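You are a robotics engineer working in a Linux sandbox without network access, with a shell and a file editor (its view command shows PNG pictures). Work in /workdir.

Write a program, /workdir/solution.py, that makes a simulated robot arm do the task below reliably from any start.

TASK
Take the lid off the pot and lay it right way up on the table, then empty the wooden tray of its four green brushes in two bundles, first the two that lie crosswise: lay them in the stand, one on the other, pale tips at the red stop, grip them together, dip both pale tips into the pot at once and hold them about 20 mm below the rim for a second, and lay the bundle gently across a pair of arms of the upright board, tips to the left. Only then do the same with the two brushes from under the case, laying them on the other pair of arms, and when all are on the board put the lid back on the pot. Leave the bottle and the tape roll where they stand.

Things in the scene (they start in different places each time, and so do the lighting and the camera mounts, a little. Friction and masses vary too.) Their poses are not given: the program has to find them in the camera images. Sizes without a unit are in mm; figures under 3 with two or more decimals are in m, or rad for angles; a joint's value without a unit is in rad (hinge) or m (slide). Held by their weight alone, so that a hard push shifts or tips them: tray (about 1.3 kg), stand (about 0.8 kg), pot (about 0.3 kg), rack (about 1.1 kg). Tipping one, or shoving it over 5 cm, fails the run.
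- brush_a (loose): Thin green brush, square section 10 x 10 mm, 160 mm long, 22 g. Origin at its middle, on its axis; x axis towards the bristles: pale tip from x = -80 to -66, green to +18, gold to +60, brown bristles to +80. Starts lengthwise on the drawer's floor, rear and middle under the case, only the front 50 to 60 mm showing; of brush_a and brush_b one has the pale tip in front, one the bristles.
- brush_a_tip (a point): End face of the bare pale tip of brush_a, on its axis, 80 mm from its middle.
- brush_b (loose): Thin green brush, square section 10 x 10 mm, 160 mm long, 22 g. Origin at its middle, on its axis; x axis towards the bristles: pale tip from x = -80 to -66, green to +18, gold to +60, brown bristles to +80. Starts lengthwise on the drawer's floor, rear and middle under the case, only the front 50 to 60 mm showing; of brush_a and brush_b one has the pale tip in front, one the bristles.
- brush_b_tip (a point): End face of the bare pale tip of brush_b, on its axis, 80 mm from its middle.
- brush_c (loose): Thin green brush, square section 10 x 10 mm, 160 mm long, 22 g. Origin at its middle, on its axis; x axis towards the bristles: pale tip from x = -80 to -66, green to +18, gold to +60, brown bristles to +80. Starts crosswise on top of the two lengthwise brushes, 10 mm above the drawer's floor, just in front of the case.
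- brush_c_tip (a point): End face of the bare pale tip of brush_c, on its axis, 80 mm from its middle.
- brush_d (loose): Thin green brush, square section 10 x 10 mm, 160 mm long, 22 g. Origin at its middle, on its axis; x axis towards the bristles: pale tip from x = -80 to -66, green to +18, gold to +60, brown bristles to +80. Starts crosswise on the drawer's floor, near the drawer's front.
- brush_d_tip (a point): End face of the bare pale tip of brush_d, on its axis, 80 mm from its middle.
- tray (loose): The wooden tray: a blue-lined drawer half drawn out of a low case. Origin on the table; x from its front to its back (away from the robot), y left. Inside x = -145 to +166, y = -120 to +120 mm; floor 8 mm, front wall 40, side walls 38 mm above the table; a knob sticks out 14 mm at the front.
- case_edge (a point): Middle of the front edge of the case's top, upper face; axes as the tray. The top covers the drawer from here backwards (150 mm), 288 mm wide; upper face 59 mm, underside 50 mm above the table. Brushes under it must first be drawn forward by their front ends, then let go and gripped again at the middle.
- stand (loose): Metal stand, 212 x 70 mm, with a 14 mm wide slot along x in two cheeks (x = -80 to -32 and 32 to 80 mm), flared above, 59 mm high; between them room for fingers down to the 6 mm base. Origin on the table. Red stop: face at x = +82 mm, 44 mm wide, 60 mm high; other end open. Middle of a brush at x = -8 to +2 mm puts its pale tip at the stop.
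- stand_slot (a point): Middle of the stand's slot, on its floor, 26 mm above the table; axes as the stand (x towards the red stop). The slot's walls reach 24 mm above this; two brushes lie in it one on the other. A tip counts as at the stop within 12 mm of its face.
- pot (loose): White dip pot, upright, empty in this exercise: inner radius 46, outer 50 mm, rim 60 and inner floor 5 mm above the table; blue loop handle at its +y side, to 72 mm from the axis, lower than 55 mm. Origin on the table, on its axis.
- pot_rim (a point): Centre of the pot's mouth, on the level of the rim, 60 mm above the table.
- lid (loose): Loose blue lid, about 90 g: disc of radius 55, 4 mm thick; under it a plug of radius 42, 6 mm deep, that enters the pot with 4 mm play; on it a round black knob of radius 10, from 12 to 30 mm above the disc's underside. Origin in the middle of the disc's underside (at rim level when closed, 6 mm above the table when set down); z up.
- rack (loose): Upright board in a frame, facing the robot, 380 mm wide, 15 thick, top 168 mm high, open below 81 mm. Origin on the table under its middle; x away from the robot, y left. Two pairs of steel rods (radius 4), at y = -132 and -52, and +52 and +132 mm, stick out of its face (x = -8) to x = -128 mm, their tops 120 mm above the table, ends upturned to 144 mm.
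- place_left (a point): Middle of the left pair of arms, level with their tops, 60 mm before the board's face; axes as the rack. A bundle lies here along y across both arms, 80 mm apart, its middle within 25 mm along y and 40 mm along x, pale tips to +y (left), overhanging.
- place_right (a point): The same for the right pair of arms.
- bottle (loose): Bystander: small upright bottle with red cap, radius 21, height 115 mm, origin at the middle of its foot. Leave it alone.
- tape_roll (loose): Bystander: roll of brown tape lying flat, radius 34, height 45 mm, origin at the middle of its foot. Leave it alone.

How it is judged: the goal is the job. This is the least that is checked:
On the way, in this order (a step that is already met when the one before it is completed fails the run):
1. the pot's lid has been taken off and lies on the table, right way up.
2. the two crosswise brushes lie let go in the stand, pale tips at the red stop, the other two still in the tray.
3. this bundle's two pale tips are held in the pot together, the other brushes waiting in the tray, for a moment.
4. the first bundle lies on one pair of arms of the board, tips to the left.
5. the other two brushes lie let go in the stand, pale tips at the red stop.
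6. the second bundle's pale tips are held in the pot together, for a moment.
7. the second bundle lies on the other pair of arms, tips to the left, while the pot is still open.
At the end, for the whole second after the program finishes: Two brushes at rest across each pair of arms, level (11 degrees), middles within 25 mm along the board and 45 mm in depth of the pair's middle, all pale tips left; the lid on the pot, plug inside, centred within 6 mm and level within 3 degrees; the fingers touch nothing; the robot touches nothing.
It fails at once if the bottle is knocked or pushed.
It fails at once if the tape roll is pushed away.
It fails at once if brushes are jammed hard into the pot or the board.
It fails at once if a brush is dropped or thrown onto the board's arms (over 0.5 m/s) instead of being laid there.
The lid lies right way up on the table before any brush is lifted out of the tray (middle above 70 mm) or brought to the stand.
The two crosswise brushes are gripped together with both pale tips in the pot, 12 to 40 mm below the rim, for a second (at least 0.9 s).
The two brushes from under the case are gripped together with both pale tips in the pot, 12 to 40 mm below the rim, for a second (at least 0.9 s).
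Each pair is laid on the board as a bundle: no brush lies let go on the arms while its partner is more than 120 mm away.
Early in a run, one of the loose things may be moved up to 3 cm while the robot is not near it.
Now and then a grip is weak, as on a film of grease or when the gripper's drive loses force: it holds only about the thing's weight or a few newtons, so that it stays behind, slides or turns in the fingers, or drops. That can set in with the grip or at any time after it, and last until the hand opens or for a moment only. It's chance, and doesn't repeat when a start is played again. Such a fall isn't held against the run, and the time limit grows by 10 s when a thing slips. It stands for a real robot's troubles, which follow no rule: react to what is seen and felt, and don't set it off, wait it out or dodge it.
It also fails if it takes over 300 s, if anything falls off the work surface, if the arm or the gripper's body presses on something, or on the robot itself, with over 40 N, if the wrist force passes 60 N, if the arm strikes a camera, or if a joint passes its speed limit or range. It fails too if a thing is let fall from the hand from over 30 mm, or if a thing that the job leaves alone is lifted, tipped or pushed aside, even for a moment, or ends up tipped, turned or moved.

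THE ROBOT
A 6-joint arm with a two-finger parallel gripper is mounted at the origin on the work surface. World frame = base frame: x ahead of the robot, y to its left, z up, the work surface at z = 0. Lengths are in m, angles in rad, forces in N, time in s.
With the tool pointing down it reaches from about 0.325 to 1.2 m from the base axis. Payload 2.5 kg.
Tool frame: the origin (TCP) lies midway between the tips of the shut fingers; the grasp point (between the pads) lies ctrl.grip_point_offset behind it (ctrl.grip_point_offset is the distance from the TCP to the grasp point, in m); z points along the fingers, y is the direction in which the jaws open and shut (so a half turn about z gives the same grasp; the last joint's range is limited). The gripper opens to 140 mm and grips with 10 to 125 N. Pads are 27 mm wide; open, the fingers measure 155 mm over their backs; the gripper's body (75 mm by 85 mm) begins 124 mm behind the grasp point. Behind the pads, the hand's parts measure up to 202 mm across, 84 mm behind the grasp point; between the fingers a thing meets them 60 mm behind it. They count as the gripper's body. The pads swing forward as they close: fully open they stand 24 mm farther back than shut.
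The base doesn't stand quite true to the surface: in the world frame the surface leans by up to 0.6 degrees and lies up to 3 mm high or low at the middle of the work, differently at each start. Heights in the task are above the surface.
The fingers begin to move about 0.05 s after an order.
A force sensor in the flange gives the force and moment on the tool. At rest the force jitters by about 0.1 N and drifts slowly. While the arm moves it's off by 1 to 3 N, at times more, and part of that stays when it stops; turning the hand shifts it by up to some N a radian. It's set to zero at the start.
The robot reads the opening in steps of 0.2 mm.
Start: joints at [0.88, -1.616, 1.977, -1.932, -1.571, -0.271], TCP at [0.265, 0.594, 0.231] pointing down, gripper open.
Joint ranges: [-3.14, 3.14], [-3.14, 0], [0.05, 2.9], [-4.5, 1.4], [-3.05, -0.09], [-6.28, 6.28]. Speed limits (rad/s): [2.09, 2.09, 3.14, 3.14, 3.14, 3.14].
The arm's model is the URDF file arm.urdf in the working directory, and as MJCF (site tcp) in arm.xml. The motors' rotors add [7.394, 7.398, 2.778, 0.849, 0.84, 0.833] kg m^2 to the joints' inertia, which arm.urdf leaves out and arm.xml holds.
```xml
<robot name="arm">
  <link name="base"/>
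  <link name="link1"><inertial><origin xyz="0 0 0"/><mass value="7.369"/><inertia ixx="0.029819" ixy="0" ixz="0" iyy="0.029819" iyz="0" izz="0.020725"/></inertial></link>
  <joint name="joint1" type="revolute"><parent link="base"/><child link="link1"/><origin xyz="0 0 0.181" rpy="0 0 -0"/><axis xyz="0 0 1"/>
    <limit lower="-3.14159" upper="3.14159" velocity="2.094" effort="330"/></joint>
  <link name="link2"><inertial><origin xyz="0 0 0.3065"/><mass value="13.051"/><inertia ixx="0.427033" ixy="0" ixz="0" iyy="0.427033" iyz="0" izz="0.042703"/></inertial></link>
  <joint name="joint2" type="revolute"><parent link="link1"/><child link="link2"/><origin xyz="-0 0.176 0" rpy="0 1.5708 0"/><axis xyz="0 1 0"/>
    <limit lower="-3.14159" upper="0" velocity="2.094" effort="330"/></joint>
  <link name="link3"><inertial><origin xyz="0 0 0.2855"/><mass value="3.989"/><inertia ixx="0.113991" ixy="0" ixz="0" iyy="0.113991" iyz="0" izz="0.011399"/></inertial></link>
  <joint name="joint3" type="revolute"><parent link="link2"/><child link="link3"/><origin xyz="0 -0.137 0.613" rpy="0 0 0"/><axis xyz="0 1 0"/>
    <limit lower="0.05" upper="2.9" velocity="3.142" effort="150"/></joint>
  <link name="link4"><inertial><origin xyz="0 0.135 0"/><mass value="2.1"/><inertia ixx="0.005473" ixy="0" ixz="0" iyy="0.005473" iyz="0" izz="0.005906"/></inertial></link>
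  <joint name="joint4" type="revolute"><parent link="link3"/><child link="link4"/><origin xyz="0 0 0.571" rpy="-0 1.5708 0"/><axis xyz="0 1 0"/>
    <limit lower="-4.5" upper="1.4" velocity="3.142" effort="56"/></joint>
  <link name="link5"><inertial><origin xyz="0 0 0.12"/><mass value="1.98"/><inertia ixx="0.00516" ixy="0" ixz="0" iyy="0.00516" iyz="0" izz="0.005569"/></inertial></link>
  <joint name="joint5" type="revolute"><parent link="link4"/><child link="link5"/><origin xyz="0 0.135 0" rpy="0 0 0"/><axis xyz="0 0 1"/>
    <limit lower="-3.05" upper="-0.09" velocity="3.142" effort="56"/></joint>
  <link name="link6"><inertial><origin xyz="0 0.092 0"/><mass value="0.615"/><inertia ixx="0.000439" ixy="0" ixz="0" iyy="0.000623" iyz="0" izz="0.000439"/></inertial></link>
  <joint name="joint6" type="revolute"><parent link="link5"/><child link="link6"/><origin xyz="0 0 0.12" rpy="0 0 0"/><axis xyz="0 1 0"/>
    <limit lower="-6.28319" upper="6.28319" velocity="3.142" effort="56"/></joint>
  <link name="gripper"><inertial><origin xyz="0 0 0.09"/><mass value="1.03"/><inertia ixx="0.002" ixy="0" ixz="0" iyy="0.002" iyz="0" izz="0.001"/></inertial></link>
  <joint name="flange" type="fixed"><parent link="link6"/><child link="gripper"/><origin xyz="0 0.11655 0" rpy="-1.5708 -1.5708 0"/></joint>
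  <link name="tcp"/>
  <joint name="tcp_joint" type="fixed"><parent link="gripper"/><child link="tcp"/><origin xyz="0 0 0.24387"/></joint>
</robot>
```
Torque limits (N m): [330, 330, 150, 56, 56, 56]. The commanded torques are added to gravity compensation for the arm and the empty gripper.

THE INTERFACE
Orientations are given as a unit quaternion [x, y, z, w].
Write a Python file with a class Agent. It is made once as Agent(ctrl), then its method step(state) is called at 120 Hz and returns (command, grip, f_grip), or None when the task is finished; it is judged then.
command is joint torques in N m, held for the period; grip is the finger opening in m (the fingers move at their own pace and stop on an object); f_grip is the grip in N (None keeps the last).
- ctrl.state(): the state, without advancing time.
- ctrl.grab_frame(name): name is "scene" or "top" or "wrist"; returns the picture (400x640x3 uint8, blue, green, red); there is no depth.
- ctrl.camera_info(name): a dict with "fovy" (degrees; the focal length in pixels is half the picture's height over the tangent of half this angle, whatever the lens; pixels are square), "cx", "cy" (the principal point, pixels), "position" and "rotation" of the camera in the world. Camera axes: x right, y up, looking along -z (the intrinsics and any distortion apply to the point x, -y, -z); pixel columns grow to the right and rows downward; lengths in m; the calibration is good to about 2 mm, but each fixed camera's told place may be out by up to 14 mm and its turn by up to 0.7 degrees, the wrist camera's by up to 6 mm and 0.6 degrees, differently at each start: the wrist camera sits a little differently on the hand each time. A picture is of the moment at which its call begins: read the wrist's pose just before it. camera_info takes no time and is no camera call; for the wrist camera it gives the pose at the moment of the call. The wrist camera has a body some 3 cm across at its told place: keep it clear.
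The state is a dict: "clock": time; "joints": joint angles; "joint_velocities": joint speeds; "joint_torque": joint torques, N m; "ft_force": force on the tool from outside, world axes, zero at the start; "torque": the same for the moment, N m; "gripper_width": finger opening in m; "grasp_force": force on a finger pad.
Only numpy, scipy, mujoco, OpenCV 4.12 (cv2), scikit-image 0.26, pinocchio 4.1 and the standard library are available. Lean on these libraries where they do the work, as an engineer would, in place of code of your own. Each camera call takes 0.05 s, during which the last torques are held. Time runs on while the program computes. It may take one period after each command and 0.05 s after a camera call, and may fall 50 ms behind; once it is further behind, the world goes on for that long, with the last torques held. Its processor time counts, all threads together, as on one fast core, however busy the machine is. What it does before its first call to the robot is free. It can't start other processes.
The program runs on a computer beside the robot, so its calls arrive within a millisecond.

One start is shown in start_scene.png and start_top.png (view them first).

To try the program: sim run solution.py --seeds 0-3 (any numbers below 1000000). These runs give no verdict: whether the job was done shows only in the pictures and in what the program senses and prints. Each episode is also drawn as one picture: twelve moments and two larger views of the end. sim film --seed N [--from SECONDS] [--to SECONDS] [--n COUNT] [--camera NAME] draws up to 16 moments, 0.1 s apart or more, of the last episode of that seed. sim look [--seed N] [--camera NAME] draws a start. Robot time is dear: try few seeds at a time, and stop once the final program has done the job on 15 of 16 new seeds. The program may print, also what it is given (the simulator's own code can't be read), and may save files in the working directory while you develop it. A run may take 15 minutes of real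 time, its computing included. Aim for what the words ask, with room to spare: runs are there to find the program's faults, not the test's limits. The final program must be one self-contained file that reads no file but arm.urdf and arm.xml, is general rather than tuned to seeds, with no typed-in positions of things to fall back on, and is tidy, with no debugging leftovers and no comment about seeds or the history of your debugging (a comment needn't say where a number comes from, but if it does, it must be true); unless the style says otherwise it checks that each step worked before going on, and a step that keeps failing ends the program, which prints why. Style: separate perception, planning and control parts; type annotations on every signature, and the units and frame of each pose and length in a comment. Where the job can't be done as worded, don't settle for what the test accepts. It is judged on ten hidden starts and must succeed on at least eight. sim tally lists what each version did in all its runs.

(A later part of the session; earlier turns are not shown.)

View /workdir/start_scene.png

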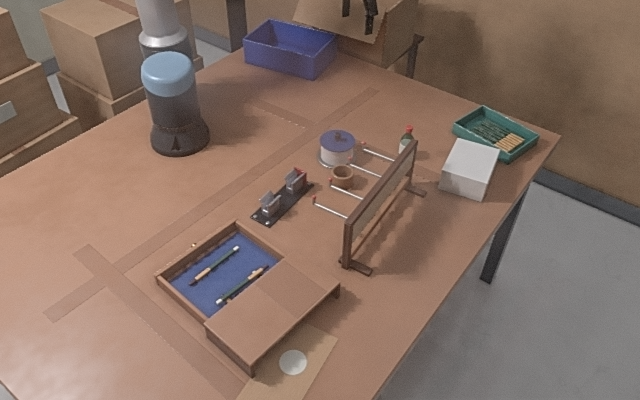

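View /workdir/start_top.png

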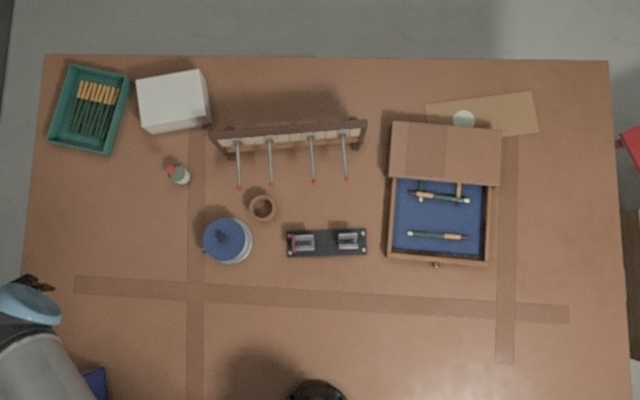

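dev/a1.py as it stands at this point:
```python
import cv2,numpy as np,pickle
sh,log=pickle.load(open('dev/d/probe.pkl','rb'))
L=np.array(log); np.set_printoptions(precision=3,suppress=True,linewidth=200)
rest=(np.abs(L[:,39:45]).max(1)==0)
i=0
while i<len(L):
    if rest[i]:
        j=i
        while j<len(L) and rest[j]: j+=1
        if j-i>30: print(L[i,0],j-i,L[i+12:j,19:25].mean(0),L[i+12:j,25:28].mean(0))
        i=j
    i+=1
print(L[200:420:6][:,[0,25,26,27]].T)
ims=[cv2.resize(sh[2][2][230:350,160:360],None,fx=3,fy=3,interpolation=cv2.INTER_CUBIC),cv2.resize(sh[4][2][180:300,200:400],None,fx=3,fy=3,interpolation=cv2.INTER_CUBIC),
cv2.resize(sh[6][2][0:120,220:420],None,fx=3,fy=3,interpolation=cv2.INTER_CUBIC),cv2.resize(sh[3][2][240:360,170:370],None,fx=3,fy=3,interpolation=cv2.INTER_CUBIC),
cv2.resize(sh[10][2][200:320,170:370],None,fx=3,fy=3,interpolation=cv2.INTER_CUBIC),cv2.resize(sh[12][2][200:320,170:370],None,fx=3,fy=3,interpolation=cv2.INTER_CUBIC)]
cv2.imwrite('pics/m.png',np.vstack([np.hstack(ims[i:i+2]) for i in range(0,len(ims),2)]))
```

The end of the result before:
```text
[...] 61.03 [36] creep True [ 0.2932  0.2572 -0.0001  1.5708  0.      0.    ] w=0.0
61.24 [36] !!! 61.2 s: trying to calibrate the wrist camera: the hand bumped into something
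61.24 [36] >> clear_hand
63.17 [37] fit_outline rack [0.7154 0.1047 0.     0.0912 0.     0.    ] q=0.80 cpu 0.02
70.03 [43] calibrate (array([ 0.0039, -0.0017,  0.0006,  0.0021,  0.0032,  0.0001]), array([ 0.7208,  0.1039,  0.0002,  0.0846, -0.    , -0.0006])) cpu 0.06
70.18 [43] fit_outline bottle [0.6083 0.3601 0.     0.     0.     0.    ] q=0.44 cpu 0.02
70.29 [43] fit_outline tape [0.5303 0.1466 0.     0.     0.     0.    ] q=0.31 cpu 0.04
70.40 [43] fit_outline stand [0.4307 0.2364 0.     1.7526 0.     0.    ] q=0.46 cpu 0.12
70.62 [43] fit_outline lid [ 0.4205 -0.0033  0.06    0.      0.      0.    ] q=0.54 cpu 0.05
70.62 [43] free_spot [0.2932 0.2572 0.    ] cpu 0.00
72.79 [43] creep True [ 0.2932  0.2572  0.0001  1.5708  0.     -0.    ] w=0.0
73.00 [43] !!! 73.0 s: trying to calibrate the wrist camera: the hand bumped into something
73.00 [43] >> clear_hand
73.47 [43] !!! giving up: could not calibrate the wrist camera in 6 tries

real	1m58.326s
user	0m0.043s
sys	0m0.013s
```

```bash
cd /workdir; cat > dev/v.py <<'EOF'
import sys,pickle
sys.path.insert(0,'dev')
from lib import *
np.set_printoptions(precision=4,suppress=True,linewidth=220)
class C:
    def state(s): return dict(joints=np.array([0.88, -1.616, 1.977, -1.932, -1.571, -0.271]))
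arm=Arm(C())
def load(i): return pickle.load(open(f'dev/d/r_{i}.pkl','rb'))
def view(s):
    v=make_view(s['im'],s['ci'],s['table'],s['corr'] if s['name']=='wrist' else np.zeros(6)); arm.table=s['table']; v.hand=arm.hand_pose(s['q'])
    if s['name']=='wrist': v.cover(v.hand,finger_boxes(s['w']),True)
    return v
def dots(im,v,name,pose,k=1):
    for p in v.project(outward(pose,OUTLINES[name][:,:3])): cv2.circle(im,tuple(((p+.5)*k-.5).round().astype(int)),1 if k>1 else 0,(0,255,0),-1)
def wire(im,v,frame,boxes,k=1,col=(255,0,255)):
    signs=np.array(list(itertools.product((-1,1),repeat=3)))
    for pose,half in boxes:
        P=((v.project(outward(frame,outward(pose,signs*half)))+.5)*k-.5).round().astype(int)
        for i in range(8):
            for b in (1,2,4):
                if not i&b: cv2.line(im,tuple(P[i]),tuple(P[i|b]),col,1)
def sheet(ims,c=2,f='pics/m.png'):
    ims=list(ims)+[ims[0]*0]*(-len(ims)%c); cv2.imwrite(f,np.vstack([np.hstack(ims[i:i+c]) for i in range(0,len(ims),c)]))
if __name__=='__main__':
    R=load(sys.argv[1]); o=[]
    for k in map(int,sys.argv[2:]):
        s=R['shots'][k]; im=s['im'].copy(); cv2.putText(im,f"{k} t={s['t']:.1f}",(5,15),0,.5,(255,255,255),1); o.append(im)
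    sheet(o,2 if len(o)<9 else 3)
EOF
python3 - <<'EOF'
import sys; sys.path.insert(0,'dev')
from v import *
R=load(49834); L=np.array(R['log'])
m=(L[:,0]>13.3)&(L[:,0]<14.2); print(L[m][:,9].round(1)); print((L[m][:,15]).round(1))
o=[]
for k in range(8):
    s=R['shots'][k]; s['corr']=R['shots'][8]['corr']*0+[0.0039, -0.0015,  0.0008,  0.0025,  0.0029,  0.0008]; v=view(s); im=s['im'].copy()
    for n,p in R['shots'][8]['poses'].items(): dots(im,v,n,p)
    if k in (1,2): wire(im,v,v.hand,finger_boxes(s['w']))
    o.append(im)
sheet(o)
EOF
```

View /workdir/pics/m.png

```text
[-2.5 -2.5 -3.3 -2.8 -3.  -3.  -3.  -2.7 -2.9 -3.1 -2.8 -2.5 -2.8 -2.3 -2.4 -1.4 -1.  -0.3  0.1  0.7  1.   1.1  0.5  0.5  0.9  0.8  0.2  0.6  0.5  0.4  0.5  0.6  0.5  0.3  0.7  1.6  2.7  1.2  0.4  0.2 -0.1 -0.5 -0.3
  0.   0.2 -0.   0.2 -0.1  0.3  0.2 -0.   0.3  0.7  0.5  0.3 -0.2 -0.2 -0.  -0.3 -0.1 -0.2 -0.3 -0.5 -0.3 -0.5 -0.2 -0.3 -0.1  0.2  0.1 -0.3  0.6 25.8 29.7 37.4 33.1 14.8  6.5  5.3  4.4  0.2 -1.1 -1.8 -1.6 -1.6 -1.7
 -1.1 -0.5  0.3  0.5  0.   0.6  0.6  0.9  1.   1.   1.1  0.6  1.1  1.   1.2  1.   0.5 -0.7 -0.2  0.5  0.2]
[-0.5 -0.2 -0.2 -0.1  0.1  0.3  0.  -0.4  0.6 -0.2  0.7  0.8  0.4  0.8  0.4  0.9  1.   1.5  0.9  1.9  0.2  1.2  0.3 -0.   0.3 -0.  -0.2 -0.1 -0.3 -0.1  0.  -0.6  0.2 -0.3 -0.3 -1.1  0.7  0.2 -0.7 -1.  -1.3 -0.2 -1.
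 -0.6  0.1 -0.1 -0.1  0.5 -0.4  0.5  0.3  0.1  0.4  0.2 -0.1 -0.1 -0.1  0.2 -0.2 -0.1  0.2 -0.2 -0.5  0.5  0.1  0.3  0.1  0.2 -0.1  0.1 -0.2 -0.   1.1  6.5  9.1  6.4  5.4  1.4  1.3  2.2  0.8  0.4 -0.3 -1.3 -0.1 -0.7
 -0.3 -0.3 -0.1 -0.4 -0.  -0.2 -0.1  0.1 -0.  -0.8  0.1 -0.3 -0.1 -0.2 -0.1 -0.1  0.9 -0.9 -0.8 -0.1  0.5]
```

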